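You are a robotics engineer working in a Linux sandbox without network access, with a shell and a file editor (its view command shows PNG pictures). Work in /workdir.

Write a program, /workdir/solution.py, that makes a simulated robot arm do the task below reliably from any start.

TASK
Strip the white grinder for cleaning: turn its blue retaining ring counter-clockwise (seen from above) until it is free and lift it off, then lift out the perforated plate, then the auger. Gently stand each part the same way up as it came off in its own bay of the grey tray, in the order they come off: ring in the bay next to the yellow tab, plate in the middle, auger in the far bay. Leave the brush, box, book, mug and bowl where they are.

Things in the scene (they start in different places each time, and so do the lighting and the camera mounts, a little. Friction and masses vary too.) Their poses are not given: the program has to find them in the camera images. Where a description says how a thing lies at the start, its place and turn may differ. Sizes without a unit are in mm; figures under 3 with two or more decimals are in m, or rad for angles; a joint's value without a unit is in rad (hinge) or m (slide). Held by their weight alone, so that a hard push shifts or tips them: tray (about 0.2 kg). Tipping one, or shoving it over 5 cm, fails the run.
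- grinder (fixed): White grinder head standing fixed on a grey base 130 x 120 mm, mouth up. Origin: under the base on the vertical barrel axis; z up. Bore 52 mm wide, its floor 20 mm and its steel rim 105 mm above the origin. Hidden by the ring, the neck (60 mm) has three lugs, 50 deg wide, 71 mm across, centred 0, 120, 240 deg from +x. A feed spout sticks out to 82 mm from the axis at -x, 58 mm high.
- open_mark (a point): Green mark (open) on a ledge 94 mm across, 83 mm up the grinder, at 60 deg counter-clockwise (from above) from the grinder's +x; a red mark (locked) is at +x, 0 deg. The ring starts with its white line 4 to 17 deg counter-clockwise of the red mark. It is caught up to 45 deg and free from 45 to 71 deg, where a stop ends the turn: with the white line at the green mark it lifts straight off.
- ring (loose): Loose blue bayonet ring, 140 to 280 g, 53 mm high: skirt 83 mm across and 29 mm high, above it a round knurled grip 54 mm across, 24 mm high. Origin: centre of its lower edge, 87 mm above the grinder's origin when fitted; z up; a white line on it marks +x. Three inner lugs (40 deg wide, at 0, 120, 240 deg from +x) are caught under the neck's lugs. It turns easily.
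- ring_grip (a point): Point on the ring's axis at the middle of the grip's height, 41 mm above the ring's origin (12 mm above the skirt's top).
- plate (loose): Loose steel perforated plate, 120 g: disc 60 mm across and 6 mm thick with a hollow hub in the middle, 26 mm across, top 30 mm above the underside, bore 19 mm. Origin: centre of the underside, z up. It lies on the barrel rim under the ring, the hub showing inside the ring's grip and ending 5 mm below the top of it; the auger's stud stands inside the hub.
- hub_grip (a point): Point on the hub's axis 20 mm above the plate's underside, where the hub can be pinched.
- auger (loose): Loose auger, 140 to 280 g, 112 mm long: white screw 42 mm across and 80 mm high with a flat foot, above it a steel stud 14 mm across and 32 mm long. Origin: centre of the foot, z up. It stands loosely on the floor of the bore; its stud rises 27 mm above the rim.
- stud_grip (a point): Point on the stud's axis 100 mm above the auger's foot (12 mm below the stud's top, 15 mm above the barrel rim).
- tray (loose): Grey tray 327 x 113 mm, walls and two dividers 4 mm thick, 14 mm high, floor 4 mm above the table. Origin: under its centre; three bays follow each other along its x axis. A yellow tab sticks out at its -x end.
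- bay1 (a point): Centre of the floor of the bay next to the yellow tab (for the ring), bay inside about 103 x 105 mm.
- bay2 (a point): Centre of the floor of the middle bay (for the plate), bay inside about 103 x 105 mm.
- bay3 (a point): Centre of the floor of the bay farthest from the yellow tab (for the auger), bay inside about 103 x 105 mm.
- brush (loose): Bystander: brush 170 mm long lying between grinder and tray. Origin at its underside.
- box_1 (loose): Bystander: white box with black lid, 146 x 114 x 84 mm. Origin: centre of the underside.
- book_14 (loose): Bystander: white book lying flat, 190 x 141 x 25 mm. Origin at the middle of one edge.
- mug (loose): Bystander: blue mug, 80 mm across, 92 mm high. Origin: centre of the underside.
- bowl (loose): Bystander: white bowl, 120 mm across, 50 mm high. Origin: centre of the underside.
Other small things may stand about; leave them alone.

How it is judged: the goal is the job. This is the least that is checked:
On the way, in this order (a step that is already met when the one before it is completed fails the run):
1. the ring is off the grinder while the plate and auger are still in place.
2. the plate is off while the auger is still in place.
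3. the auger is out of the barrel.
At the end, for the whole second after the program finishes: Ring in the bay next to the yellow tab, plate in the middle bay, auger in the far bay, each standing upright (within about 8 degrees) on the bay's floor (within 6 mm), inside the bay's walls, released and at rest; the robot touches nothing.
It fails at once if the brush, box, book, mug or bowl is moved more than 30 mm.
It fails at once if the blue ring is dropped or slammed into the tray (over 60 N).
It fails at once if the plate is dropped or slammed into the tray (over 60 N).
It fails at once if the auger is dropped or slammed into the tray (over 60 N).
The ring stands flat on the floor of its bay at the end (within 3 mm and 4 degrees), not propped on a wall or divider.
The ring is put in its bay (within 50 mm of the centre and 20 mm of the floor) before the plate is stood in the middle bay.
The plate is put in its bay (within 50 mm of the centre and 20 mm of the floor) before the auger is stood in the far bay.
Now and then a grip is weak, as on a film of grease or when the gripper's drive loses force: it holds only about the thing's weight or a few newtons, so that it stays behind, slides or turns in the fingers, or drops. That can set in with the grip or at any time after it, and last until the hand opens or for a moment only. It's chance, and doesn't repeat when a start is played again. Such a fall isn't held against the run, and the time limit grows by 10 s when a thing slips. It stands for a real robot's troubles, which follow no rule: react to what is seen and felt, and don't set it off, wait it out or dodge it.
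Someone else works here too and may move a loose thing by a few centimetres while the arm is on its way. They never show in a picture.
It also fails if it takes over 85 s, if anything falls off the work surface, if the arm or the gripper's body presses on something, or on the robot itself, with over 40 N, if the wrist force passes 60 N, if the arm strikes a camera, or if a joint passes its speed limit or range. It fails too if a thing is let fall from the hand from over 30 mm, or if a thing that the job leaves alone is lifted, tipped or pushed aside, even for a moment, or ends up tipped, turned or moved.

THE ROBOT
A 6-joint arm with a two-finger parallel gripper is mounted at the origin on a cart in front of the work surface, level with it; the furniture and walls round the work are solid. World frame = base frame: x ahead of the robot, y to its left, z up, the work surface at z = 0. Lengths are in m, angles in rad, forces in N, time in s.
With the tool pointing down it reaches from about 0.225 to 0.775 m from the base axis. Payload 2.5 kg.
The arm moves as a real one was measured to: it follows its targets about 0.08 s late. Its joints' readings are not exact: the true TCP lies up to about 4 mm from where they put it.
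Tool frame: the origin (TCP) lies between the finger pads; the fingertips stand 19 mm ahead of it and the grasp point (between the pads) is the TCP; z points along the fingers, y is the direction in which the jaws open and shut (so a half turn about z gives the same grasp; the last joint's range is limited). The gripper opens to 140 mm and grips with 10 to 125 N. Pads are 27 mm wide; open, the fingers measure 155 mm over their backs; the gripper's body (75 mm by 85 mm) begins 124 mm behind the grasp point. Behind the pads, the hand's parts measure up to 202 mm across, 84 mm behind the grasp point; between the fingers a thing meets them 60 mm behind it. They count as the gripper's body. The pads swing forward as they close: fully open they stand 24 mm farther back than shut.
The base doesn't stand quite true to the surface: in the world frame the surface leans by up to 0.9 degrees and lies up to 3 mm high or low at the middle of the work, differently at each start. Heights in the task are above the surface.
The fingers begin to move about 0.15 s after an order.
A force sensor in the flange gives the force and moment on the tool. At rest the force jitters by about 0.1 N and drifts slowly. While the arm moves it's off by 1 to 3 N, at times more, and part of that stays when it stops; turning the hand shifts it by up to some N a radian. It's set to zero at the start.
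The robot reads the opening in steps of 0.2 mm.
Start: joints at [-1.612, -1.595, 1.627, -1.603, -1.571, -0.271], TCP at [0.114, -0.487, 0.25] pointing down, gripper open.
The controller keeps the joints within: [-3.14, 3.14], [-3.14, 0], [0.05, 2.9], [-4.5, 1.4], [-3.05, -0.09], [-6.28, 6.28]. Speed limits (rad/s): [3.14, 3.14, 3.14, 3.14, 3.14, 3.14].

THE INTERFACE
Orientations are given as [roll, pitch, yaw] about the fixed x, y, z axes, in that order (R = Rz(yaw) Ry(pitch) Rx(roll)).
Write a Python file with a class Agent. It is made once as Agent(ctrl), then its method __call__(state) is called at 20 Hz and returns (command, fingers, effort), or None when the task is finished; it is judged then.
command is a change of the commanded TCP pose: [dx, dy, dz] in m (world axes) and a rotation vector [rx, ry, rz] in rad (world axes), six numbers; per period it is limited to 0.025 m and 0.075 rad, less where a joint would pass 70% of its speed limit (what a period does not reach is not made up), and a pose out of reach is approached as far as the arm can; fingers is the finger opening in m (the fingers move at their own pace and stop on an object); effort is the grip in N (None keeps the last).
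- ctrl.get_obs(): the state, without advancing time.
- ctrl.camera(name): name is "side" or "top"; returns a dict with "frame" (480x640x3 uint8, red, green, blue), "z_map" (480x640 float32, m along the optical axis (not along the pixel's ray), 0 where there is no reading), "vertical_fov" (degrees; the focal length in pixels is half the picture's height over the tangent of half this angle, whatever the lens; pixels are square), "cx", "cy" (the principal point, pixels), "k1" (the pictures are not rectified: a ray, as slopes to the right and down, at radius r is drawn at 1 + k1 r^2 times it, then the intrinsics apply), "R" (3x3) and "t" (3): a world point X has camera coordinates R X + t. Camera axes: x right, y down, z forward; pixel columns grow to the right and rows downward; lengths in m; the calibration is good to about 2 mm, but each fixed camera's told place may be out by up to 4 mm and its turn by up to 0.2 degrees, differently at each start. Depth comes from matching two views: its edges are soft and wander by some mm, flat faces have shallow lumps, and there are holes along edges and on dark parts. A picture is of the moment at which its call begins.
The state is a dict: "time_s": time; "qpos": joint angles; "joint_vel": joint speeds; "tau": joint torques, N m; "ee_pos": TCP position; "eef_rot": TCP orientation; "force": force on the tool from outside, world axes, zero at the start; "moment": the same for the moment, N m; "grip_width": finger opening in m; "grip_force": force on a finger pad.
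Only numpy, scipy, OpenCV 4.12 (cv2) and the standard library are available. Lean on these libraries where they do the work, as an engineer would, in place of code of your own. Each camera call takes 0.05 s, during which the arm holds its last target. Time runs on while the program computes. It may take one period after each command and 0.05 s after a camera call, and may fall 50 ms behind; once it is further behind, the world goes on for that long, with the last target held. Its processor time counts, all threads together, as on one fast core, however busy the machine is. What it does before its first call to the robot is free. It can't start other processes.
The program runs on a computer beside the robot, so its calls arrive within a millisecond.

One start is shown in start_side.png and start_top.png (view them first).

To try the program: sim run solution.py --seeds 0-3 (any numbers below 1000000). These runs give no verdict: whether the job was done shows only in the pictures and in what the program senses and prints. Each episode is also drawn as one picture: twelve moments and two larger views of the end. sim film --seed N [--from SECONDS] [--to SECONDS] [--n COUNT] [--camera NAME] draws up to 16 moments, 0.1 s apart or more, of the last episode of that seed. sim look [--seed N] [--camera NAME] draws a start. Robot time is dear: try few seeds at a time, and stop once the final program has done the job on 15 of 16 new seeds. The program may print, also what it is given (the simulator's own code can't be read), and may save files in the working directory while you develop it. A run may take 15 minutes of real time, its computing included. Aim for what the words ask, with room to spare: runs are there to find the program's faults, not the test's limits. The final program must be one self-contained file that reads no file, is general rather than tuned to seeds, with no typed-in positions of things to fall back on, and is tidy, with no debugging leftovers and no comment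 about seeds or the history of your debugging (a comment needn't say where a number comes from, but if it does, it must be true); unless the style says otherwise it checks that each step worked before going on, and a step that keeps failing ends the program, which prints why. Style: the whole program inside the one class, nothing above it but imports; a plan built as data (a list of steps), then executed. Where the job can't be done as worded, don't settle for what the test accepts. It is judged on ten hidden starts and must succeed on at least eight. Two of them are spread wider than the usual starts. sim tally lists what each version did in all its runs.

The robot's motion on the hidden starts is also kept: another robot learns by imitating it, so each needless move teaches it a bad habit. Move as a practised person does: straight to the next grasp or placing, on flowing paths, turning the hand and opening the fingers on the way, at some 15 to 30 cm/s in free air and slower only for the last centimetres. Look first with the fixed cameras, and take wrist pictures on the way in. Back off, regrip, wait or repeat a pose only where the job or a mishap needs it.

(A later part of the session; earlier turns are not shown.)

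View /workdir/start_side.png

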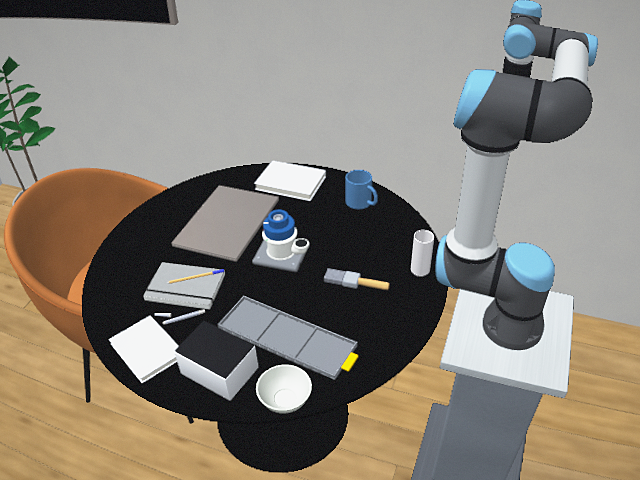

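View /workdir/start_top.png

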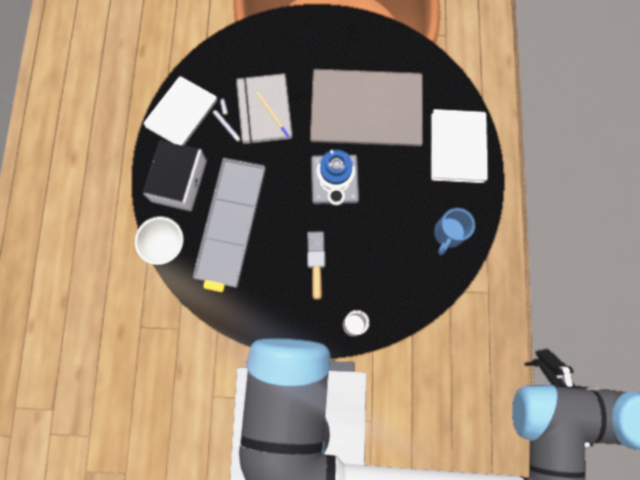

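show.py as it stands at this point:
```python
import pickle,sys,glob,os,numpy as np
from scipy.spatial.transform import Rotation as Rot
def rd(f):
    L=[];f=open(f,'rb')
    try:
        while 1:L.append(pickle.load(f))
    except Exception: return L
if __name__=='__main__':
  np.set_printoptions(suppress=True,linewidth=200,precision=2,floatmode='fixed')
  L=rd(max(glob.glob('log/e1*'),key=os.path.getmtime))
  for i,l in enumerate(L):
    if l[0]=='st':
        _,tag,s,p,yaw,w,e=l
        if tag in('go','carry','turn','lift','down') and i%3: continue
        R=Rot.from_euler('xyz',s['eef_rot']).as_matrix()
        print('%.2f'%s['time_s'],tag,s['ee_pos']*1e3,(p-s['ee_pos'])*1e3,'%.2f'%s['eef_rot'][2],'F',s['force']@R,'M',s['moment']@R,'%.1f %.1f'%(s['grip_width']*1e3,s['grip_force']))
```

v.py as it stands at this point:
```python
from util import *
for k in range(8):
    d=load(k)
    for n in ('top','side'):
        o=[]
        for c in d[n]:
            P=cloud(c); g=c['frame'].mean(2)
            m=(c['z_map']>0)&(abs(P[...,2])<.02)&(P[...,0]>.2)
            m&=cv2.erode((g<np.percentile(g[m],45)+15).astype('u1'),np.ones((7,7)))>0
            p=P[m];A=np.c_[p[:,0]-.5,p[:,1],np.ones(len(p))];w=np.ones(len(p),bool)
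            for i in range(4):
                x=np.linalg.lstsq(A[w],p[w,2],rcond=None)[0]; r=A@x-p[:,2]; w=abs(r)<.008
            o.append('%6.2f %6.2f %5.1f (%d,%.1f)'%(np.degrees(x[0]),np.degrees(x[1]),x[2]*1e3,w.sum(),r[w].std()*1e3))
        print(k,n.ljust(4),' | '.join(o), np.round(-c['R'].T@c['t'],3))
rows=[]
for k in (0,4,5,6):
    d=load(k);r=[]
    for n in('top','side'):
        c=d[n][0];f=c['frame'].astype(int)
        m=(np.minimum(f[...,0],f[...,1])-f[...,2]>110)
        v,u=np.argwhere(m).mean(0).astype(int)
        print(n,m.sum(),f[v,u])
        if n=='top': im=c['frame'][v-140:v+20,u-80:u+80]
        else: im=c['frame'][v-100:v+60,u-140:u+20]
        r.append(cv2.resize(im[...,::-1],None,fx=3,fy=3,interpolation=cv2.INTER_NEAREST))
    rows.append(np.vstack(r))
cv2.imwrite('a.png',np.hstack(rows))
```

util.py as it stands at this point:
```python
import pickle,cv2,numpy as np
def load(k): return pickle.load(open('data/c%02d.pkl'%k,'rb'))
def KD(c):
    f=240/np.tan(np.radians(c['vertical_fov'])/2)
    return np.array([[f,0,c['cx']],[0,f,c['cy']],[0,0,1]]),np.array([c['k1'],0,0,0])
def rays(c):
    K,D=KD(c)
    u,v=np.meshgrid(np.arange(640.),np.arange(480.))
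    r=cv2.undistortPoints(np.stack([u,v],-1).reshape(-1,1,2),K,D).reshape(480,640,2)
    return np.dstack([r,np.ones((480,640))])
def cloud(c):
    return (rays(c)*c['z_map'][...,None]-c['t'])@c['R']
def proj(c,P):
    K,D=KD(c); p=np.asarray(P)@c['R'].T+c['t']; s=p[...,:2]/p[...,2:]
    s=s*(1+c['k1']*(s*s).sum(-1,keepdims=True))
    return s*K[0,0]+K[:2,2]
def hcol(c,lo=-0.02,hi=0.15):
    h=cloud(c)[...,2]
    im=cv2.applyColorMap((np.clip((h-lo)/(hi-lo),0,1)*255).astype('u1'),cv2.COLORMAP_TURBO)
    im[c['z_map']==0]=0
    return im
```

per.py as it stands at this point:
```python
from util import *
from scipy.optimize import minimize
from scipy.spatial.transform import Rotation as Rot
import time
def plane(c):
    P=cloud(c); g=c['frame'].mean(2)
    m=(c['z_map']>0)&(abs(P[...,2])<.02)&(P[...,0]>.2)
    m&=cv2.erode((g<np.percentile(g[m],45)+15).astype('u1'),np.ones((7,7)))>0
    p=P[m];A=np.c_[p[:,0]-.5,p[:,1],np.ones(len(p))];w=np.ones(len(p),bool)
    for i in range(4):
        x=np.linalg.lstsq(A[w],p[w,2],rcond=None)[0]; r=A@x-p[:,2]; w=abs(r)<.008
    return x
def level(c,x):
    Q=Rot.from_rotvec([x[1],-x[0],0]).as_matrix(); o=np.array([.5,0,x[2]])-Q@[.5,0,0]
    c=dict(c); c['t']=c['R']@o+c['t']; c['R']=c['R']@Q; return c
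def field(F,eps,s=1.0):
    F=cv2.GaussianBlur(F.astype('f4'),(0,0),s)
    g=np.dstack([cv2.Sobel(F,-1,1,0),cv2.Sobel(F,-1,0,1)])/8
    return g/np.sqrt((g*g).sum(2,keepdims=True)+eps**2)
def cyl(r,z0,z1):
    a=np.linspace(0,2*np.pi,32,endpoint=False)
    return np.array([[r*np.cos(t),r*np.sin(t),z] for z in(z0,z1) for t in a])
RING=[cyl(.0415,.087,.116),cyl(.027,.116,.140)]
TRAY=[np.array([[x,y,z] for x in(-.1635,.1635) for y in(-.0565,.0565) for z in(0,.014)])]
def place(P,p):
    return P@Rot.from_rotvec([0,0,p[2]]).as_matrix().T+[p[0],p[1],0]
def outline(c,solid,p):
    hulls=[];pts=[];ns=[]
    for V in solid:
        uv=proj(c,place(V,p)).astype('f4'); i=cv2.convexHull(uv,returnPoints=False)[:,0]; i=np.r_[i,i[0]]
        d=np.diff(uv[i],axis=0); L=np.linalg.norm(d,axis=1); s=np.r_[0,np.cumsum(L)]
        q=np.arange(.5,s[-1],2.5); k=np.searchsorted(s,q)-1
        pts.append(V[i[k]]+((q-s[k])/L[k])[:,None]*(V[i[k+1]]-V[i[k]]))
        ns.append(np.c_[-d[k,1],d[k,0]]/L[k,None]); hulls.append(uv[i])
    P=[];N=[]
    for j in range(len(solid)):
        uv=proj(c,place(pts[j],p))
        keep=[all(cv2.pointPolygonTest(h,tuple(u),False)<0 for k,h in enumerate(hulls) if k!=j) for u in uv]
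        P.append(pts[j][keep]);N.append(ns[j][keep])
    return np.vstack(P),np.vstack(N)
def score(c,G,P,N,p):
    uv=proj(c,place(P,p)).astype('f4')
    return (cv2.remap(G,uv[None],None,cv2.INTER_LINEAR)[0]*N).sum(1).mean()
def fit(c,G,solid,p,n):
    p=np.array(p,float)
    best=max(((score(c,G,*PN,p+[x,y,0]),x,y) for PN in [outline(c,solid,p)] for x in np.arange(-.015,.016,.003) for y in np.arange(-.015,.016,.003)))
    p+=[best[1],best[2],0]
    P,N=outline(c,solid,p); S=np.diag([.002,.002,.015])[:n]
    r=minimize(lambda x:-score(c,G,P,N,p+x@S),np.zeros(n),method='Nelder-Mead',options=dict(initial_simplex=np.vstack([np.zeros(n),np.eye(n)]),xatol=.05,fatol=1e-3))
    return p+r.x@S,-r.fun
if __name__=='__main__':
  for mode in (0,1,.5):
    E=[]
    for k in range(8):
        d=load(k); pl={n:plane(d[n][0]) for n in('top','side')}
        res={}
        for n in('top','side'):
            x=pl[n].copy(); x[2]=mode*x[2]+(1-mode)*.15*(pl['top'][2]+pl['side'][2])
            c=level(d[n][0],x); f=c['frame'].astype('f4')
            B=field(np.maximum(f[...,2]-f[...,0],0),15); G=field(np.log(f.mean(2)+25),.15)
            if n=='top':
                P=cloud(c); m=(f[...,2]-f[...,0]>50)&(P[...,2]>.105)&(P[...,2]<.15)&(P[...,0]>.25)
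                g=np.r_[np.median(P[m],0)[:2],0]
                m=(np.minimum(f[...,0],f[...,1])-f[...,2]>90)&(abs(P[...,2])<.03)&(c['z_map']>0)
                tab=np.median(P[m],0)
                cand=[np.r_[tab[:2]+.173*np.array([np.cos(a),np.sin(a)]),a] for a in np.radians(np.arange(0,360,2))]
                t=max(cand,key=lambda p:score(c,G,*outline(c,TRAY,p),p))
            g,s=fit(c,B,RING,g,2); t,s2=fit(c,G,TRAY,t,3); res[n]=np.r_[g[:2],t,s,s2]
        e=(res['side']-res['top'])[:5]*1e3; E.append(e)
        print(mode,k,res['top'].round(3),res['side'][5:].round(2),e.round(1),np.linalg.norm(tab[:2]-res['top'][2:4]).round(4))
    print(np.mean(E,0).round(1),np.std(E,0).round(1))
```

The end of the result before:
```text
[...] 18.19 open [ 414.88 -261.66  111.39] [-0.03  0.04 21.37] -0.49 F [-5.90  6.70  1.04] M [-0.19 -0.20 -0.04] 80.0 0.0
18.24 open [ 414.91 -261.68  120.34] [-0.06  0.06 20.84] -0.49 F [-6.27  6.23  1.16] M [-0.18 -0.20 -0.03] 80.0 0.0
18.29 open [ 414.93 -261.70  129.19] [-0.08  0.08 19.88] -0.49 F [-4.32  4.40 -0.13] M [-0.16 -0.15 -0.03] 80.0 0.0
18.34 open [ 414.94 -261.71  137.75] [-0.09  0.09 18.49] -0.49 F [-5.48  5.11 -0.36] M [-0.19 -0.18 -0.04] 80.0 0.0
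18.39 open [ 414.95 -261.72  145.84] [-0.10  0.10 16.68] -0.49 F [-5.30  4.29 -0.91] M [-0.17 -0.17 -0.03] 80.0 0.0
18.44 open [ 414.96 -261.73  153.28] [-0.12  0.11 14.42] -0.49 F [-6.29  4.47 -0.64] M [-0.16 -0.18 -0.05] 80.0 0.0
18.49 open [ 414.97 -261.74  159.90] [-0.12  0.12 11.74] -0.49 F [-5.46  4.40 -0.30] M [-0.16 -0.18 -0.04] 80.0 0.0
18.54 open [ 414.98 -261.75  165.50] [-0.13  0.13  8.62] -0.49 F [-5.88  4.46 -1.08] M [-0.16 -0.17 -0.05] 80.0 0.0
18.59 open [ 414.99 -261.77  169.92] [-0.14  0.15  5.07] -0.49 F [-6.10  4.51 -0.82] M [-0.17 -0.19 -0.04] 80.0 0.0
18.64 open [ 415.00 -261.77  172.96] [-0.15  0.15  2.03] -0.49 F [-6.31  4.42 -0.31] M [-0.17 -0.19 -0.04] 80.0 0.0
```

```bash
cd /workdir; cat > v.py <<'E'
from show import *
import cv2
L=[l for l in rd(max(glob.glob('log/e1*'),key=os.path.getmtime)) if l[0]=='pic']
cv2.imwrite('a.png',np.vstack([np.hstack([l[2][n]['frame'][60:420,110:510,::-1] for l in L]) for n in('top','side')]))
E
python3 v.py
```

View /workdir/a.png

View /workdir/pics/film_9_0.png

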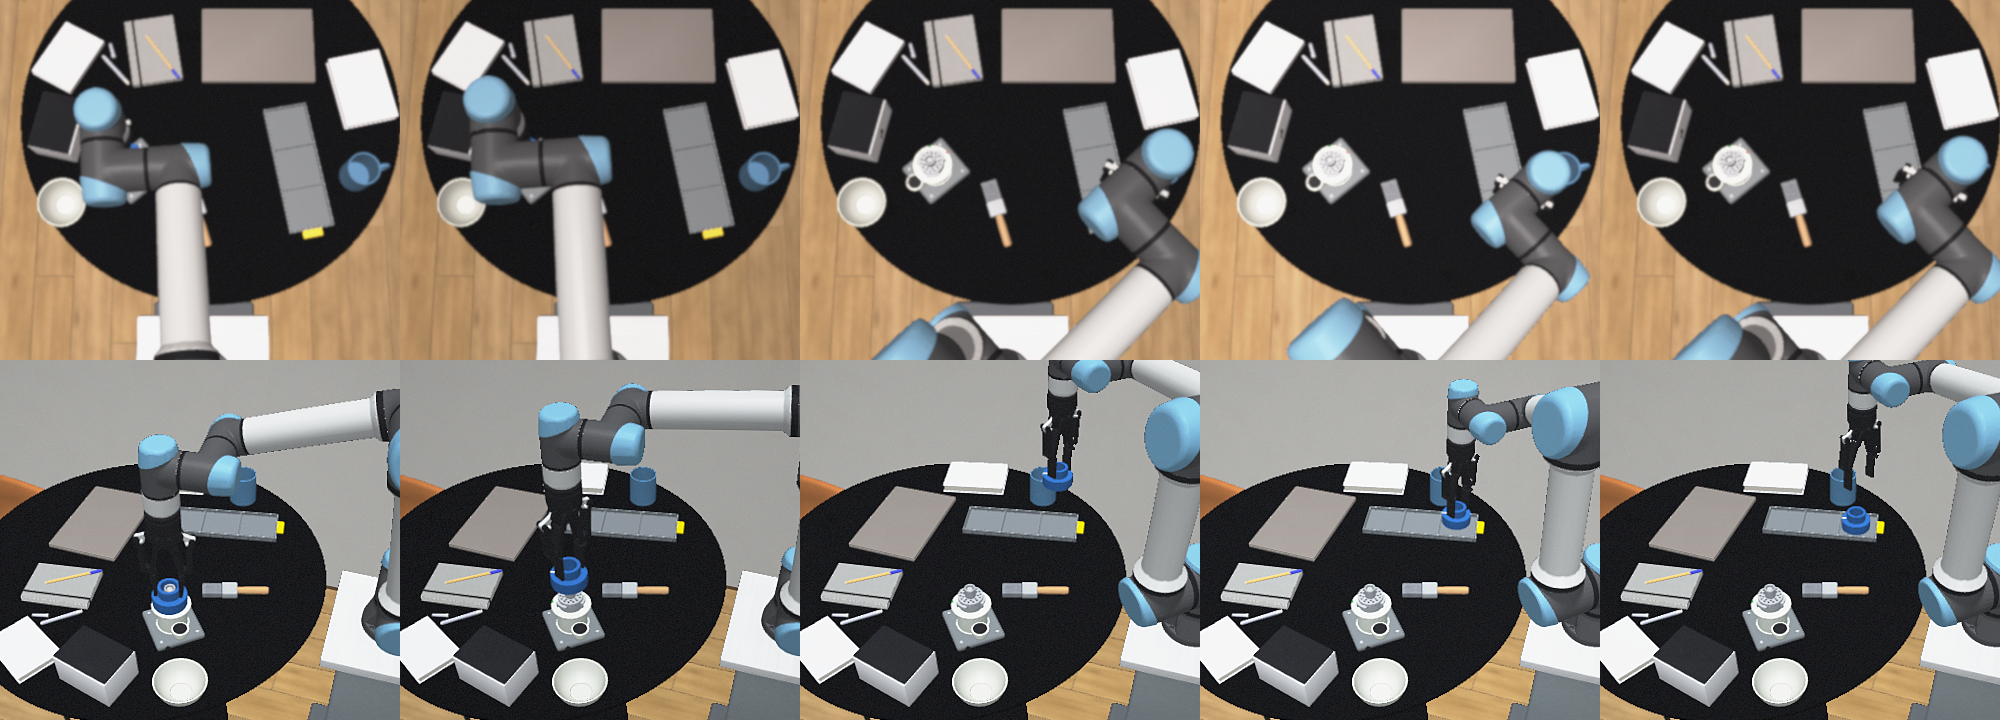

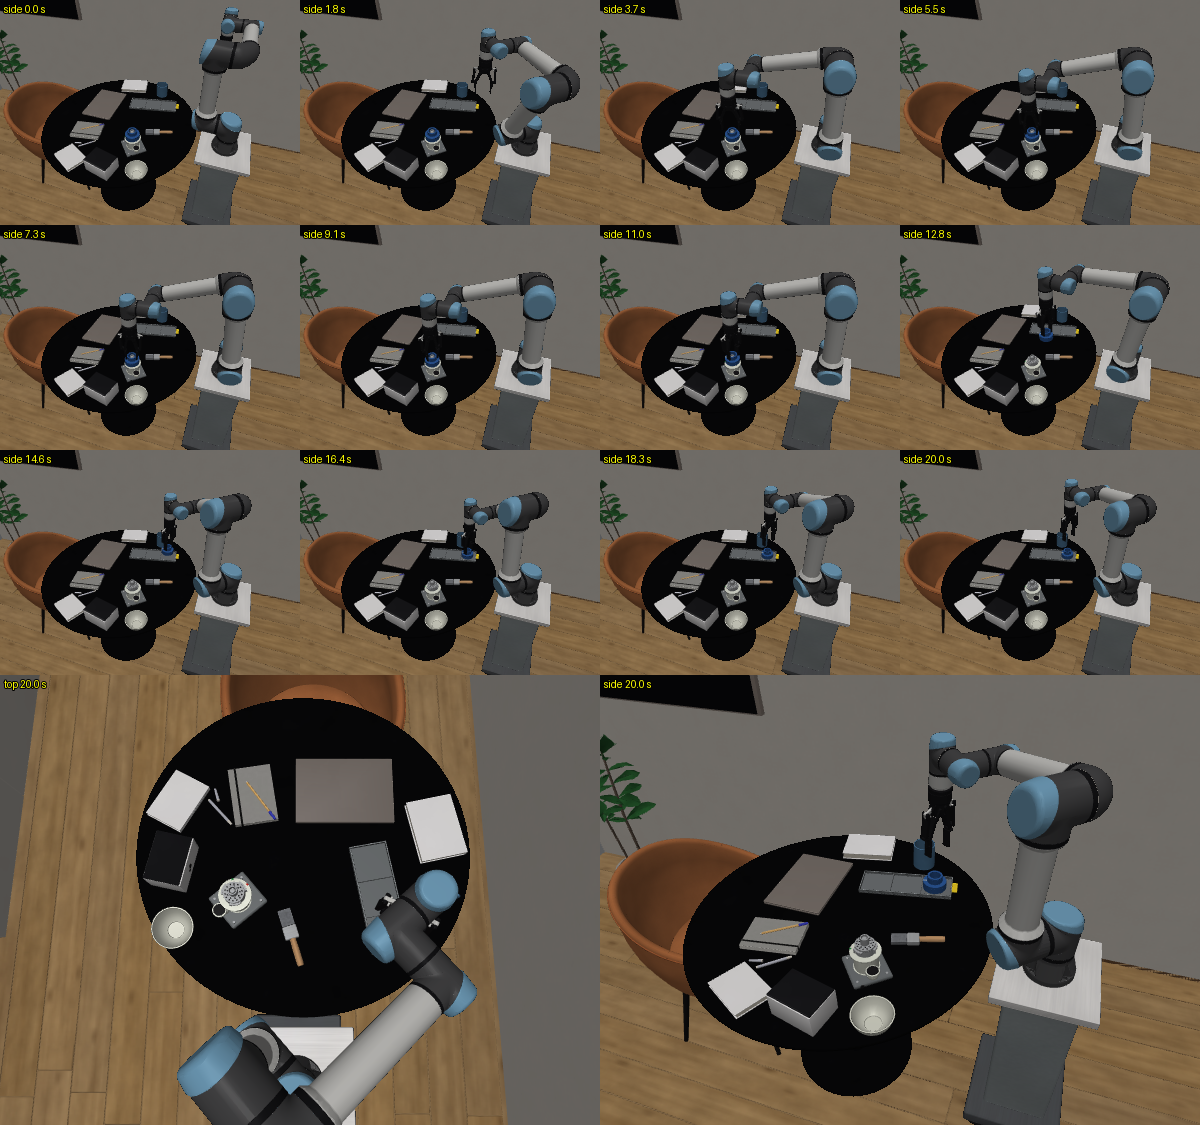

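```bash
cd /workdir; cat > solution.py <<'E'
import cv2
import numpy as np
from scipy.optimize import minimize
from scipy.spatial.transform import Rotation


class Agent:
    """Strips the grinder and stands ring, plate and auger in the tray.

    The plan is a list of (step, part). A step is a generator that yields one
    command a period and raises Mishap when its check fails. All geometry is in
    the table frame, the world frame levelled to the work surface; the pose of a
    thing is [x, y, z, roll, pitch, yaw].
    """

    class Mishap(Exception):
        """A step did not work."""

    # shape: stacked cylinders (radius, from, to); seat: height when fitted;
    # clear: height of what it must be lifted over; pinch: TCP above its origin.
    PARTS = {
        "ring": dict(bay=-1, shape=[(0.0415, 0.0, 0.029), (0.027, 0.029, 0.053)],
                     seat=0.087, clear=0.135, pinch=0.052, opening=0.088),
        "plate": dict(bay=0, shape=[(0.030, 0.0, 0.006), (0.013, 0.006, 0.030)],
                      seat=0.105, clear=0.132, pinch=0.031, opening=0.052),
        "auger": dict(bay=1, shape=[(0.021, 0.0, 0.080), (0.007, 0.080, 0.112)],
                      seat=0.020, clear=0.105, pinch=0.110, opening=0.040),
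    }
    TRAY = [np.array([[x, y, z] for x in (-0.1635, 0.1635)
                      for y in (-0.0565, 0.0565) for z in (0.0, 0.014)])]
    BAY_PITCH, BAY_HALF, BAY_FLOOR, TAB_OFFSET = 0.1077, 0.0515, 0.004, 0.175
    STOP_TURN = np.radians([71 - 17, 71 - 4])   # least and most turn to the stop
    UP = np.array([0.0, 0.0, 1.0])
    FINGERTIP, SENSOR_LEVER = 0.019, 0.34       # ahead of and behind the TCP
    PERIOD, SPEED, ACCEL, SPIN = 0.05, 0.28, 0.8, 1.1
    LIGHT_GRIP, FIRM_GRIP = 10.0, 28.0
    TRIES = 4

    def __init__(self, ctrl):
        self.ctrl = ctrl
        self.plan = [(self.survey, None)]
        for name in self.PARTS:
            self.plan += self.steps_for(name)
        self.plan.append((self.withdraw, "auger"))
        self.origin, self.level = np.zeros(3), Rotation.identity()
        self.mounts, self.poses = {}, {}
        self.fitted = set(self.PARTS)
        self.fingers, self.effort = 0.14, self.LIGHT_GRIP
        self.speed, self.rise_to = 0.0, None
        self.program = self.execute()

    def __call__(self, state):
        self.state = state
        return next(self.program, None)

    # ---------------------------------------------------------------- the plan

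    def steps_for(self, name):
        steps = [self.reach, self.grip, self.carry, self.set_down, self.release]
        if name == "ring":
            steps.insert(2, self.unlock)
        return [(step, name) for step in steps]

    def execute(self):
        todo, failures = list(self.plan), {}
        while todo:
            step, name = todo.pop(0)
            try:
                yield from step(name) or ()
            except self.Mishap as why:
                print(f"{self.state['time_s']:.1f} s: {step.__name__} {name or 'scene'}: {why}")
                return

    # --------------------------------------------------------------- the steps

    def survey(self, _):
        """Levels the frame to the table and finds the grinder and the tray."""
        raw = {cam: self.ctrl.camera(cam) for cam in ("top", "side")}
        planes = {cam: self.table_plane(view) for cam, view in raw.items()}
        # A camera's own height is less sure than the table's, so it counts little.
        height = np.clip(0.15 * (planes["top"][1][2] + planes["side"][1][2]), -0.003, 0.003)
        for cam, (level, centre) in planes.items():
            origin = np.r_[centre[:2], height] - level.apply(centre * [1, 1, 0])
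            self.mounts[cam] = (raw[cam]["R"] @ level.as_matrix(),
                                raw[cam]["R"] @ origin + raw[cam]["t"])
            if cam == "top":
                self.level, self.origin = level, origin
        top, side = (self.mounted(cam, view) for cam, view in raw.items())

        points, colour = self.cloud(top)
        red, green, blue = colour.T
        ring = self.densest(points[(blue - red > 45) & (abs(points[:, 2] - 0.128) < 0.022)], "ring")
        tab = self.densest(points[(np.minimum(red, green) - blue > 85) & (abs(points[:, 2]) < 0.03)],
                           "yellow tab")
        ring[2] = self.PARTS["ring"]["seat"]
        rings = [np.r_[ring, 0, 0, 0]]
        trays = [np.r_[tab[:2] + self.TAB_OFFSET * np.array([np.cos(a), np.sin(a)]), 0, 0, 0, a]
                 for a in np.radians(np.arange(0, 360, 3))]
        seen = []
        for view, span in ((top, 0.005), (side, 0.015)):
            ring, ring_fit = self.match([view], "ring", rings, 0.015, (0, 1))
            tray, tray_fit = self.match([view], "tray", trays, span, (0, 1, 5))
            print(ring.round(4), ring_fit, tray.round(4), tray_fit)
            if min(ring_fit, tray_fit) < 0.35:
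                raise self.Mishap("the ring or the tray cannot be made out")
            seen.append(np.array([ring, tray]))
            rings, trays = [ring], [tray]

        # The side camera is weak along its line of sight, which is roughly y.
        ring, self.tray = seen[0] + (seen[1] - seen[0]) * [0.5, 0.25, 0, 0, 0, 0.3]
        for cam, (_, tray) in zip(raw, seen):
            R, t = self.mounts[cam]
            self.mounts[cam] = (R, t + R @ (tray - self.tray)[:3])
        for name, part in self.PARTS.items():
            self.poses[name] = np.r_[ring[:2], part["seat"], 0, 0, 0]
        sight = ring[:3] - side["eye"]
        self.side_on = np.arctan2(sight[1], sight[0])
        self.goal, self.aim = self.tcp(), self.attitude()

    def reach(self, name):
        """Brings the open fingers down round the part."""
        part, pose = self.PARTS[name], self.poses[name]
        aim = self.aim
        if name == "ring":
            aim = self.downward(self.side_on - self.STOP_TURN.mean())
        goal = pose[:3] + part["pinch"] * self.UP
        entry = pose[2] + part["shape"][1][2] + self.FINGERTIP + 0.010
        path = self.arc(goal, entry)
        limit = np.clip(3.0 * np.linalg.norm(path - goal, axis=1), 0.04, self.SPEED)
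        rest = self.state["force"][2]
        for _ in self.follow(path, limit, aim):
            near = np.linalg.norm(self.goal - goal)
            if self.rise_to is None or self.goal[2] > self.rise_to:
                self.fingers, self.rise_to = part["opening"], None
            yield _
            if near < 0.04 and self.state["force"][2] - rest > 9:
                yield self.command(self.tcp() + 0.002 * self.UP)
                if self.goal[2] - goal[2] > 0.009:
                    raise self.Mishap("the fingers landed on something")
                break

    def grip(self, name):
        """Closes lightly, gives way until the part is centred, then holds firmly."""
        width = 2 * self.PARTS[name]["shape"][1][0]
        self.fingers, self.effort = 0.0, self.LIGHT_GRIP
        for _ in range(3):
            yield self.command(self.goal)
        self.zero = self.state
        for _ in range(40):
            push, gap = self.push(), self.state["grip_width"] - width
            step = self.give_way(push)
            if abs(push[1]) > 6 and gap > 0:
                step = step + self.aim.apply([0, np.sign(push[1]) * min(0.12 * gap, 0.001), 0])
            if gap < -0.005:
                raise self.Mishap("the fingers closed on nothing")
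            if gap < 0.001 and self.state["grip_force"] > 0 and abs(push[1]) < 5:
                if self.effort == self.FIRM_GRIP:
                    break
                self.effort = self.FIRM_GRIP
            yield self.command(self.goal + step)
        else:
            raise self.Mishap("the fingers did not settle on it")
        self.offset = np.array([0, 0, self.poses[name][2] - self.tcp()[2]])

    def unlock(self, name):
        """Turns the ring to its stop, following its axis by feel."""
        start, turned, rate, track = self.aim, 0.0, 0.0, []
        while True:
            track.append((self.attitude().apply([0, 1, 0])[:2], self.tcp()[:2]))
            if self.state["moment"][2] - self.zero["moment"][2] < -0.3:
                break
            if turned > self.STOP_TURN[1] + 0.25:
                raise self.Mishap("the ring slipped: no stop was felt")
            self.check_held(name)
            limit = np.clip(3.0 * (self.STOP_TURN[0] + 0.1 - turned), 0.4, 0.9)
            rate = min(rate + 3.0 * self.PERIOD, limit)
            turned += rate * self.PERIOD
            yield self.command(self.goal + self.give_way(self.push()),
                               Rotation.from_rotvec(turned * self.UP) * start)
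        # The axis lies midway between the pads all through the turn.
        jaws, places = np.array(track[:-1]).transpose(1, 0, 2)
        axis = np.linalg.lstsq(jaws, (jaws * places).sum(1), rcond=None)[0]
        print("turned", np.degrees(turned), "axis", (axis - self.poses[name][:2]) * 1e3)
        self.offset[:2] = axis - places[-1]
        error = np.r_[axis - self.poses[name][:2], 0]
        self.origin, self.goal = self.origin + self.level.apply(error), self.goal - error
        eased = Rotation.from_rotvec(-0.05 * self.UP) * self.attitude()
        for _ in range(2):
            yield self.command(self.goal, Rotation.from_rotvec((eased * self.aim.inv()).as_rotvec() * (0.5 + 0.5 * _)) * self.aim)

    def carry(self, name):
        """Lifts the part clear and brings it to just above its bay."""
        part = self.PARTS[name]
        self.track_tray()
        self.rise_to = part["clear"] + 0.008 - self.offset[2]
        goal = self.bay(name) + 0.022 * self.UP - self.offset
        path = self.arc(goal, goal[2] + 0.012)
        limit = np.clip(0.08 + 3.0 * np.minimum(np.linalg.norm(path - goal, axis=1),
                                                np.linalg.norm(path - path[0], axis=1)), 0, self.SPEED)
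        for command in self.follow(path, limit, self.aim, 0.05):
            yield command
            self.check_held(name)
            if self.push()[2] > 15:
                raise self.Mishap("it is caught")

    def set_down(self, name):
        self.track_tray()
        goal = self.bay(name) - self.offset
        rest = self.state["force"][2]
        while self.state["force"][2] - rest < 5:
            self.check_held(name)
            height = self.goal[2] - goal[2]
            if height < -0.012:
                raise self.Mishap("no floor was felt")
            step = np.clip(goal - self.goal, -0.001, 0.001)
            step[2] = -self.PERIOD * np.clip(4.0 * height, 0.015, 0.04)
            yield self.command(self.goal + step)
        print(name, "touch", (self.tcp() - goal) * 1e3)
        yield self.command(self.tcp())
        self.speed = 0.0

    def release(self, name):
        part = self.PARTS[name]
        self.fingers = part["opening"]
        self.poses[name][:3] = self.tcp() + self.offset
        for _ in range(20):
            yield self.command(self.goal)
            if self.state["grip_width"] > 2 * part["shape"][1][0] + 0.006:
                break
        else:
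            raise self.Mishap("the fingers did not open")
        self.rise_to = self.poses[name][2] + part["shape"][1][2] + self.FINGERTIP + 0.008

    def withdraw(self, name):
        path = np.linspace(self.goal, np.r_[self.goal[:2], self.rise_to + 0.02], 30)
        yield from self.follow(path, self.SPEED, self.aim)
        for _ in range(3):
            yield self.command(self.goal)

    # ------------------------------------------------------- motion and feeling

    def tcp(self):
        return self.level.inv().apply(self.state["ee_pos"] - self.origin)

    def attitude(self):
        return self.level.inv() * Rotation.from_euler("xyz", self.state["eef_rot"])

    def downward(self, yaw):
        """The tool pointing down at this yaw, or the half turn from it that is nearer."""
        options = [Rotation.from_euler("xyz", [np.pi, 0, yaw + half]) for half in (0, np.pi)]
        return min(options, key=lambda option: (option * self.aim.inv()).magnitude())

    def command(self, goal, aim=None):
        """Moves the commanded pose (self.goal, self.aim) on by one period."""
        aim = self.aim if aim is None else aim
        change = self.level.apply([goal - self.goal, (aim * self.aim.inv()).as_rotvec()])
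        self.goal, self.aim = np.array(goal), aim
        return change.ravel(), self.fingers, self.effort

    def arc(self, goal, entry):
        """A path straight up to self.rise_to, over in a curve, and straight down from entry."""
        start, last = self.goal, np.r_[goal[:2], entry]
        if self.rise_to is None:
            first = start
            second = start + (last - start) * [0.4, 0.4, 0]
            third = last + 0.08 * self.UP
        else:
            first = np.r_[start[:2], max(self.rise_to, start[2])]
            bend = min(0.04, 0.3 * np.linalg.norm((last - first)[:2]))
            second = np.r_[start[:2], max(first[2] + bend, entry)]
            third = np.r_[goal[:2], max(entry + bend, first[2])]
        u = np.linspace(0, 1, 200)[:, None]
        curve = (1 - u) ** 3 * first + 3 * u * (1 - u) * ((1 - u) * second + u * third) + u ** 3 * last
        path = np.vstack([start, curve, goal])
        along = np.r_[0, np.cumsum(np.linalg.norm(np.diff(path, axis=0), axis=1))]
        even = np.linspace(0, along[-1], int(along[-1] / 0.002) + 3)
        return np.column_stack([np.interp(even, along, column) for column in path.T])

    def follow(self, path, limit, aim, end_speed=0.0):
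        """Runs along an evenly spaced path, turning the hand to aim on the way."""
        spacing = max(np.linalg.norm(path[1] - path[0]), 1e-6)
        along = spacing * np.arange(len(path))
        start, turn = self.aim, (aim * self.aim.inv()).as_rotvec()
        u = np.clip(along / along[-1] / 0.9, 0, 1)
        share = u * u * (3 - 2 * u)
        bend = np.linalg.norm(np.gradient(np.gradient(path, axis=0), axis=0), axis=1) / spacing ** 2
        twist = np.linalg.norm(turn) * np.gradient(share) / spacing
        square = np.minimum(np.minimum(limit, self.SPIN / (twist + 1e-9)) ** 2,
                            1.5 * self.ACCEL / (bend + 1e-9))
        square[[0, -1]] = self.speed ** 2, end_speed ** 2
        gain = 2 * self.ACCEL * along
        square = np.minimum(np.minimum.accumulate(square - gain) + gain,
                            np.minimum.accumulate((square + gain)[::-1])[::-1] - gain)
        speed = np.sqrt(np.maximum(square, 0))
        times = np.r_[0, np.cumsum(2 * spacing / (speed[1:] + speed[:-1]))]
        for time in np.linspace(0, times[-1], int(np.ceil(times[-1] / self.PERIOD)) + 1)[1:]:
            *goal, done, self.speed = (np.interp(time, times, column)
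                                       for column in (*path.T, share, speed))
            yield self.command(goal, Rotation.from_rotvec(done * turn) * start)

    def push(self):
        """Force on the fingers since the grip began, in tool axes.

        Its sideways part is taken from the moment, which hardly shifts as the hand turns.
        """
        to_tool = Rotation.from_euler("xyz", self.state["eef_rot"]).inv()
        force, moment = (to_tool.apply(self.state[key] - self.zero[key]) for key in ("force", "moment"))
        return np.array([moment[1] / self.SENSOR_LEVER, -moment[0] / self.SENSOR_LEVER, force[2]])

    def give_way(self, push):
        return self.aim.apply(np.clip(push * [2.5e-5, 2.5e-5, 1.2e-5], -0.0006, 0.0006))

    def check_held(self, name):
        if self.state["grip_width"] < 2 * self.PARTS[name]["shape"][1][0] - 0.006:
            raise self.Mishap("it slipped out of the fingers")

    # ------------------------------------------------------------------ seeing

    def bay(self, name):
        centre = [self.PARTS[name]["bay"] * self.BAY_PITCH, 0, self.BAY_FLOOR]
        return self.placed(np.array(centre), self.tray)

    def track_tray(self):
        turns = [self.tray + [0, 0, 0, 0, 0, a] for a in np.radians(np.arange(-15, 16, 3))]
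        tray, fit = self.match([self.look("side")], "tray", turns, 0.06, (0, 1, 5))
        print(round(self.state["time_s"], 2), "tray", ((tray - self.tray)[[0, 1, 5]] * 1e3).round(1), round(fit, 2))
        self.tray = tray

    def look(self, cam):
        return self.mounted(cam, self.ctrl.camera(cam))

    def mounted(self, cam, view):
        R, t = self.mounts[cam]
        return dict(view, R=R, t=t, eye=-R.T @ t)

    @staticmethod
    def focal(view):
        return view["frame"].shape[0] / 2 / np.tan(np.radians(view["vertical_fov"]) / 2)

    @staticmethod
    def placed(points, pose):
        return Rotation.from_euler("xyz", pose[3:]).apply(points) + pose[:3]

    def project(self, view, points):
        local = np.float32(points) @ np.float32(view["R"].T) + np.float32(view["t"])
        x, y = local[..., 0] / local[..., 2], local[..., 1] / local[..., 2]
        scale = float(self.focal(view)) * (1 + float(view["k1"]) * (x * x + y * y))
        return np.stack([x * scale + float(view["cx"]), y * scale + float(view["cy"])], -1)

    def cloud(self, view):
        """Points and colours of every other pixel that has a depth and lies ahead of the cart."""
        rows, columns = 2 * np.array(np.nonzero(view["z_map"][::2, ::2]))
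        focal = self.focal(view)
        lens = np.array([[focal, 0, view["cx"]], [0, focal, view["cy"]], [0, 0, 1]])
        rays = cv2.undistortPoints(np.float32(np.c_[columns, rows])[:, None], lens,
                                   np.array([view["k1"], 0, 0, 0]))[:, 0]
        local = np.c_[rays, np.ones(len(rays))] * view["z_map"][rows, columns, None]
        points = (local - view["t"]) @ view["R"]
        ahead = (points[:, 0] > 0.2) & (np.linalg.norm(points[:, :2], axis=1) < 1.0)
        return points[ahead], np.float32(view["frame"][rows, columns][ahead])

    def table_plane(self, view):
        """The lean of the bare, dark table as this camera sees it, and a point on it."""
        points, colour = self.cloud(dict(view, frame=cv2.dilate(view["frame"], np.ones((7, 7)))))
        low, shade = abs(points[:, 2]) < 0.02, colour.mean(1)
        if low.sum() < 500:
            raise self.Mishap("the table is not in view")
        points = near = points[low & (shade < np.median(shade[low]) + 15)]
        for _ in range(3):
            centre = near.mean(0)
            slope = np.linalg.lstsq((near - centre)[:, :2], (near - centre)[:, 2], rcond=None)[0]
            near = points[abs((points - centre) @ np.r_[slope, -1]) < 0.008]
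        return Rotation.from_rotvec([slope[1], -slope[0], 0]), centre

    def densest(self, points, what):
        """The middle of the thickest cluster among the points."""
        if len(points) < 6:
            raise self.Mishap(f"the {what} is not in view")
        close = np.linalg.norm(points[:, None] - points, axis=2) < 0.05
        return points[close[close.sum(1).argmax()]].mean(0)

    def edges(self, view, name):
        """Gradient of what sets the thing off from its background, levelled to about unit length."""
        red, green, blue = cv2.split(np.float32(view["frame"]))
        if name == "ring":
            image = np.maximum(blue - red, 0) / 15
        else:
            image = cv2.log(np.minimum(np.minimum(red, green), blue) + 25) / 0.15
        image = cv2.GaussianBlur(image, (0, 0), 1.0)
        dx, dy = (cv2.Sobel(image, -1, *order, scale=1 / 8) for order in ((1, 0), (0, 1)))
        size = cv2.sqrt(dx * dx + dy * dy + 1)
        return cv2.merge([dx / size, dy / size])

    def solid(self, name):
        """The thing as convex pieces, each a set of corner points."""
        if name == "tray":
            return self.TRAY
        angles = np.linspace(0, 2 * np.pi, 24, endpoint=False)
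        return [np.vstack([np.c_[radius * np.cos(angles), radius * np.sin(angles), np.full(24, z)]
                           for z in ends]) for radius, *ends in self.PARTS[name]["shape"]]

    def outline(self, view, solid, pose):
        """Points of the solid on its silhouette, with the inward normals in the picture."""
        hulls, pieces = [], []
        for corners in solid:
            pixels = self.project(view, self.placed(corners, pose))
            order = cv2.convexHull(pixels, returnPoints=False)[:, 0]
            order = np.r_[order, order[0]]
            sides = np.diff(pixels[order], axis=0)
            lengths = np.linalg.norm(sides, axis=1)
            along = np.r_[0, np.cumsum(lengths)]
            at = np.arange(0.5, along[-1], max(2.0, along[-1] / 60))
            side = np.searchsorted(along, at) - 1
            points = np.column_stack([np.interp(at, along, column) for column in corners[order].T])
            pieces.append((points, (sides[:, ::-1] * [-1, 1] / lengths[:, None])[side]))
            hulls.append(pixels[order])
        if len(solid) == 1:
            return pieces[0]
        shown = [[cv2.pointPolygonTest(other, tuple(pixel), False) < 0
                  for pixel in self.project(view, self.placed(points, pose)).tolist()]
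                 for (points, _), other in zip(pieces, hulls[::-1])]
        return tuple(np.vstack([piece[k][keep] for piece, keep in zip(pieces, shown)]) for k in (0, 1))

    def match(self, views, name, guesses, span, free):
        """Fits the thing's silhouette to the pictures; returns its pose and the fit (1 at best).

        Each guess is tried on a grid of places within span, and the best is refined
        in the pose's free coordinates.
        """
        solid, edges = self.solid(name), [self.edges(view, name) for view in views]

        def fit(outlines, pose, shifts):
            total = 0
            for view, field, (points, normals) in zip(views, edges, outlines):
                pixels = self.project(view, np.float32(self.placed(points, pose)) + shifts[:, None])
                found = cv2.remap(field, pixels, None, cv2.INTER_LINEAR)
                total = total + found.reshape(len(shifts), -1) @ np.float32(normals.ravel()) / len(points)
            return total / len(views)

        steps = np.arange(-span, span + 1e-6, 0.005)
        grid = np.float32([[x, y, 0] for x in steps for y in steps])
        fits = np.array([fit([self.outline(view, solid, guess) for view in views], guess, grid)
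                         for guess in guesses])
        guess, shift = np.unravel_index(fits.argmax(), fits.shape)
        pose = guesses[guess] + np.r_[grid[shift], 0, 0, 0]

        outlines = [self.outline(view, solid, pose) for view in views]
        units = np.diag([0.002, 0.002, 0.002, 0.08, 0.08, 0.015])[list(free)]
        simplex = np.vstack([np.zeros(len(free)), np.eye(len(free))])
        best = minimize(lambda x: -fit(outlines, pose + x @ units, np.zeros((1, 3)))[0], simplex[0],
                        method="Nelder-Mead", options=dict(initial_simplex=simplex, xatol=0.1, fatol=0.002))
        return pose + best.x @ units, -best.fun
E
cat > dev.py <<'E'
import sys; sys.path.insert(0,'/workdir')
import solution, pickle, os, time, numpy as np
class Ctl:
    def __init__(s,c,a): s.c=c; s.a=a
    def get_obs(s): return s.c.get_obs()
    def camera(s,n):
        v=s.c.camera(n); s.a.L.append(('pic',n,v,getattr(s.a,'state',{}).get('time_s'),dict(s.a.mounts))); return v
class Agent(solution.Agent):
    def __init__(s,ctrl):
        s.L=[]; super().__init__(Ctl(ctrl,s)); s.fn='log/r_%d_%d.pkl'%(time.time(),os.getpid()); print(s.fn); s.f=open(s.fn,'wb')
    def __call__(s,st):
        r=super().__call__(st)
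        g=s.program; tag=[]
        while g is not None and hasattr(g,'gi_code'): tag.append(g.gi_code.co_name); g=g.gi_yieldfrom
        s.L.append(('st','/'.join(tag[1:]),st,s.level.apply(s.goal)+s.origin if hasattr(s,'goal') else None,0,s.fingers,s.effort,r))
        if r is None:
            for n in('top','side'): s.ctrl.camera(n)
        for l in s.L: pickle.dump(l,s.f)
        s.L.clear(); s.f.flush()
        return r
E
cat > show.py <<'E'
import pickle,sys,glob,os,numpy as np
from scipy.spatial.transform import Rotation as Rot
def rd(f):
    L=[];f=open(f,'rb')
    try:
        while 1:L.append(pickle.load(f))
    except Exception: return L
def last(k=1): return sorted(glob.glob('log/r_*'),key=os.path.getmtime)[-k]
if __name__=='__main__':
  np.set_printoptions(suppress=True,linewidth=200,precision=2,floatmode='fixed')
  a=sys.argv; L=rd(a[1] if 'log' in a[1] else last(int(a[1]))); pp=None
  for i,l in enumerate(x for x in L if x[0]=='st'):
        _,tag,s,p,yaw,w,e,r=l
        v=0 if pp is None else np.linalg.norm(s['ee_pos']-pp['ee_pos'])/(s['time_s']-pp['time_s']+1e-9); pp=s
        if not float(a[2])<=s['time_s']<=float(a[3]) or i%int(a[4]): continue
        R=Rot.from_euler('xyz',s['eef_rot']).as_matrix()
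        print('%.2f'%s['time_s'],tag,(s['ee_pos']*1e3).round(1),'v%.0f'%(v*1e3),'%.2f'%s['eef_rot'][2],'F',(s['force']@R).round(1),'M',s['moment']@R,'%.1f %.1f'%(s['grip_width']*1e3,s['grip_force']))
E
cat > off.py <<'E'
from util import *
import solution,time
class C:
    def __init__(s,d): s.d=d
    def camera(s,n): return s.d[n][0]
for k in range(8):
    d=load(k); a=solution.Agent(C(d)); a.state=d['st']; t=time.process_time(); a.survey(None); t1=time.process_time(); a.track_tray(); print(t1-t,time.process_time()-t1)
E
OMP_NUM_THREADS=1 python3 off.py
```

```text
[0.5171 0.1729 0.087  0.     0.     0.    ] 0.8720604777336121 [ 0.5244 -0.2439  0.      0.      0.      0.1771] 0.8559116125106812
[0.5074 0.1763 0.087  0.     0.     0.    ] 0.9049506783485413 [ 0.5173 -0.2348  0.      0.      0.      0.1828] 0.9010764956474304
0.0 tray [ 0.  -0.1  4.4] 0.9
0.09038957399999997 0.014883806
[ 0.4436 -0.1867  0.087   0.      0.      0.    ] 0.862220823764801 [0.5043 0.1376 0.     0.     0.     6.013 ] 0.8733758330345154
[ 0.4426 -0.1892  0.087   0.      0.      0.    ] 0.8615241050720215 [0.5065 0.1358 0.     0.     0.     6.0074] 0.8946436047554016
0.0 tray [ 0.1  0.  -4.6] 0.89
0.090371645 0.01456499499999997
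[0.5679 0.1755 0.087  0.     0.     0.    ] 0.8210259675979614 [ 0.5427 -0.0822  0.      0.      0.      5.9268] 0.8516413569450378
[0.5654 0.1806 0.087  0.     0.     0.    ] 0.8904553055763245 [ 0.546  -0.0738  0.      0.      0.      5.9289] 0.9047554135322571
0.0 tray [-0.1  0.2  1.1] 0.9
0.08170962199999998 0.01395595500000002
[ 0.5534 -0.1079  0.087   0.      0.      0.    ] 0.8449822068214417 [0.4859 0.2253 0.     0.     0.     6.207 ] 0.8568325042724609
[ 0.5538 -0.1155  0.087   0.      0.      0.    ] 0.8778672218322754 [0.4884 0.2178 0.     0.     0.     6.2106] 0.7689698934555054
0.0 tray [ 0.2 -0.2  2.5] 0.77
0.08422997200000004 0.013490634999999918
[ 0.6198 -0.0759  0.087   0.      0.      0.    ] 0.8469060659408569 [0.5634 0.1044 0.     0.     0.     5.9146] 0.8783538937568665
[ 0.6175 -0.0748  0.087   0.      0.      0.    ] 0.8570957779884338 [0.5642 0.1044 0.     0.     0.     5.9218] 0.8884608149528503
0.0 tray [-0.1  0.2  6.2] 0.89
0.08638706299999999 0.013831576000000068
[0.6207 0.0693 0.087  0.     0.     0.    ] 0.8345851898193359 [ 0.5329 -0.1033  0.      0.      0.      6.0217] 0.8671215176582336
[0.6228 0.0613 0.087  0.     0.     0.    ] 0.8483966588973999 [ 0.5396 -0.1127  0.      0.      0.      6.0064] 0.7498356103897095
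0.0 tray [  0.1  -0.  -11. ] 0.75
0.07885738000000009 0.014335325999999982
[0.6364 0.1264 0.087  0.     0.     0.    ] 0.7752571702003479 [ 0.5595 -0.1914  0.      0.      0.      6.1519] 0.8045752644538879
[0.6367 0.1206 0.087  0.     0.     0.    ] 0.8593063950538635 [ 0.562  -0.195   0.      0.      0.      6.1412] 0.8977071642875671
0.0 tray [-0.1 -0.  -7.5] 0.9
0.081164181 0.012366993999999965
[ 0.5424 -0.1062  0.087   0.      0.      0.    ] 0.8338316082954407 [0.5555 0.0831 0.     0.     0.     0.2592] 0.862334132194519
[ 0.5408 -0.1041  0.087   0.      0.      0.    ] 0.8399214148521423 [0.5552 0.0853 0.     0.     0.     0.2574] 0.8982717394828796
0.0 tray [ 0.3  0.  -0.9] 0.9
0.08909591399999983 0.014206416000000166
```

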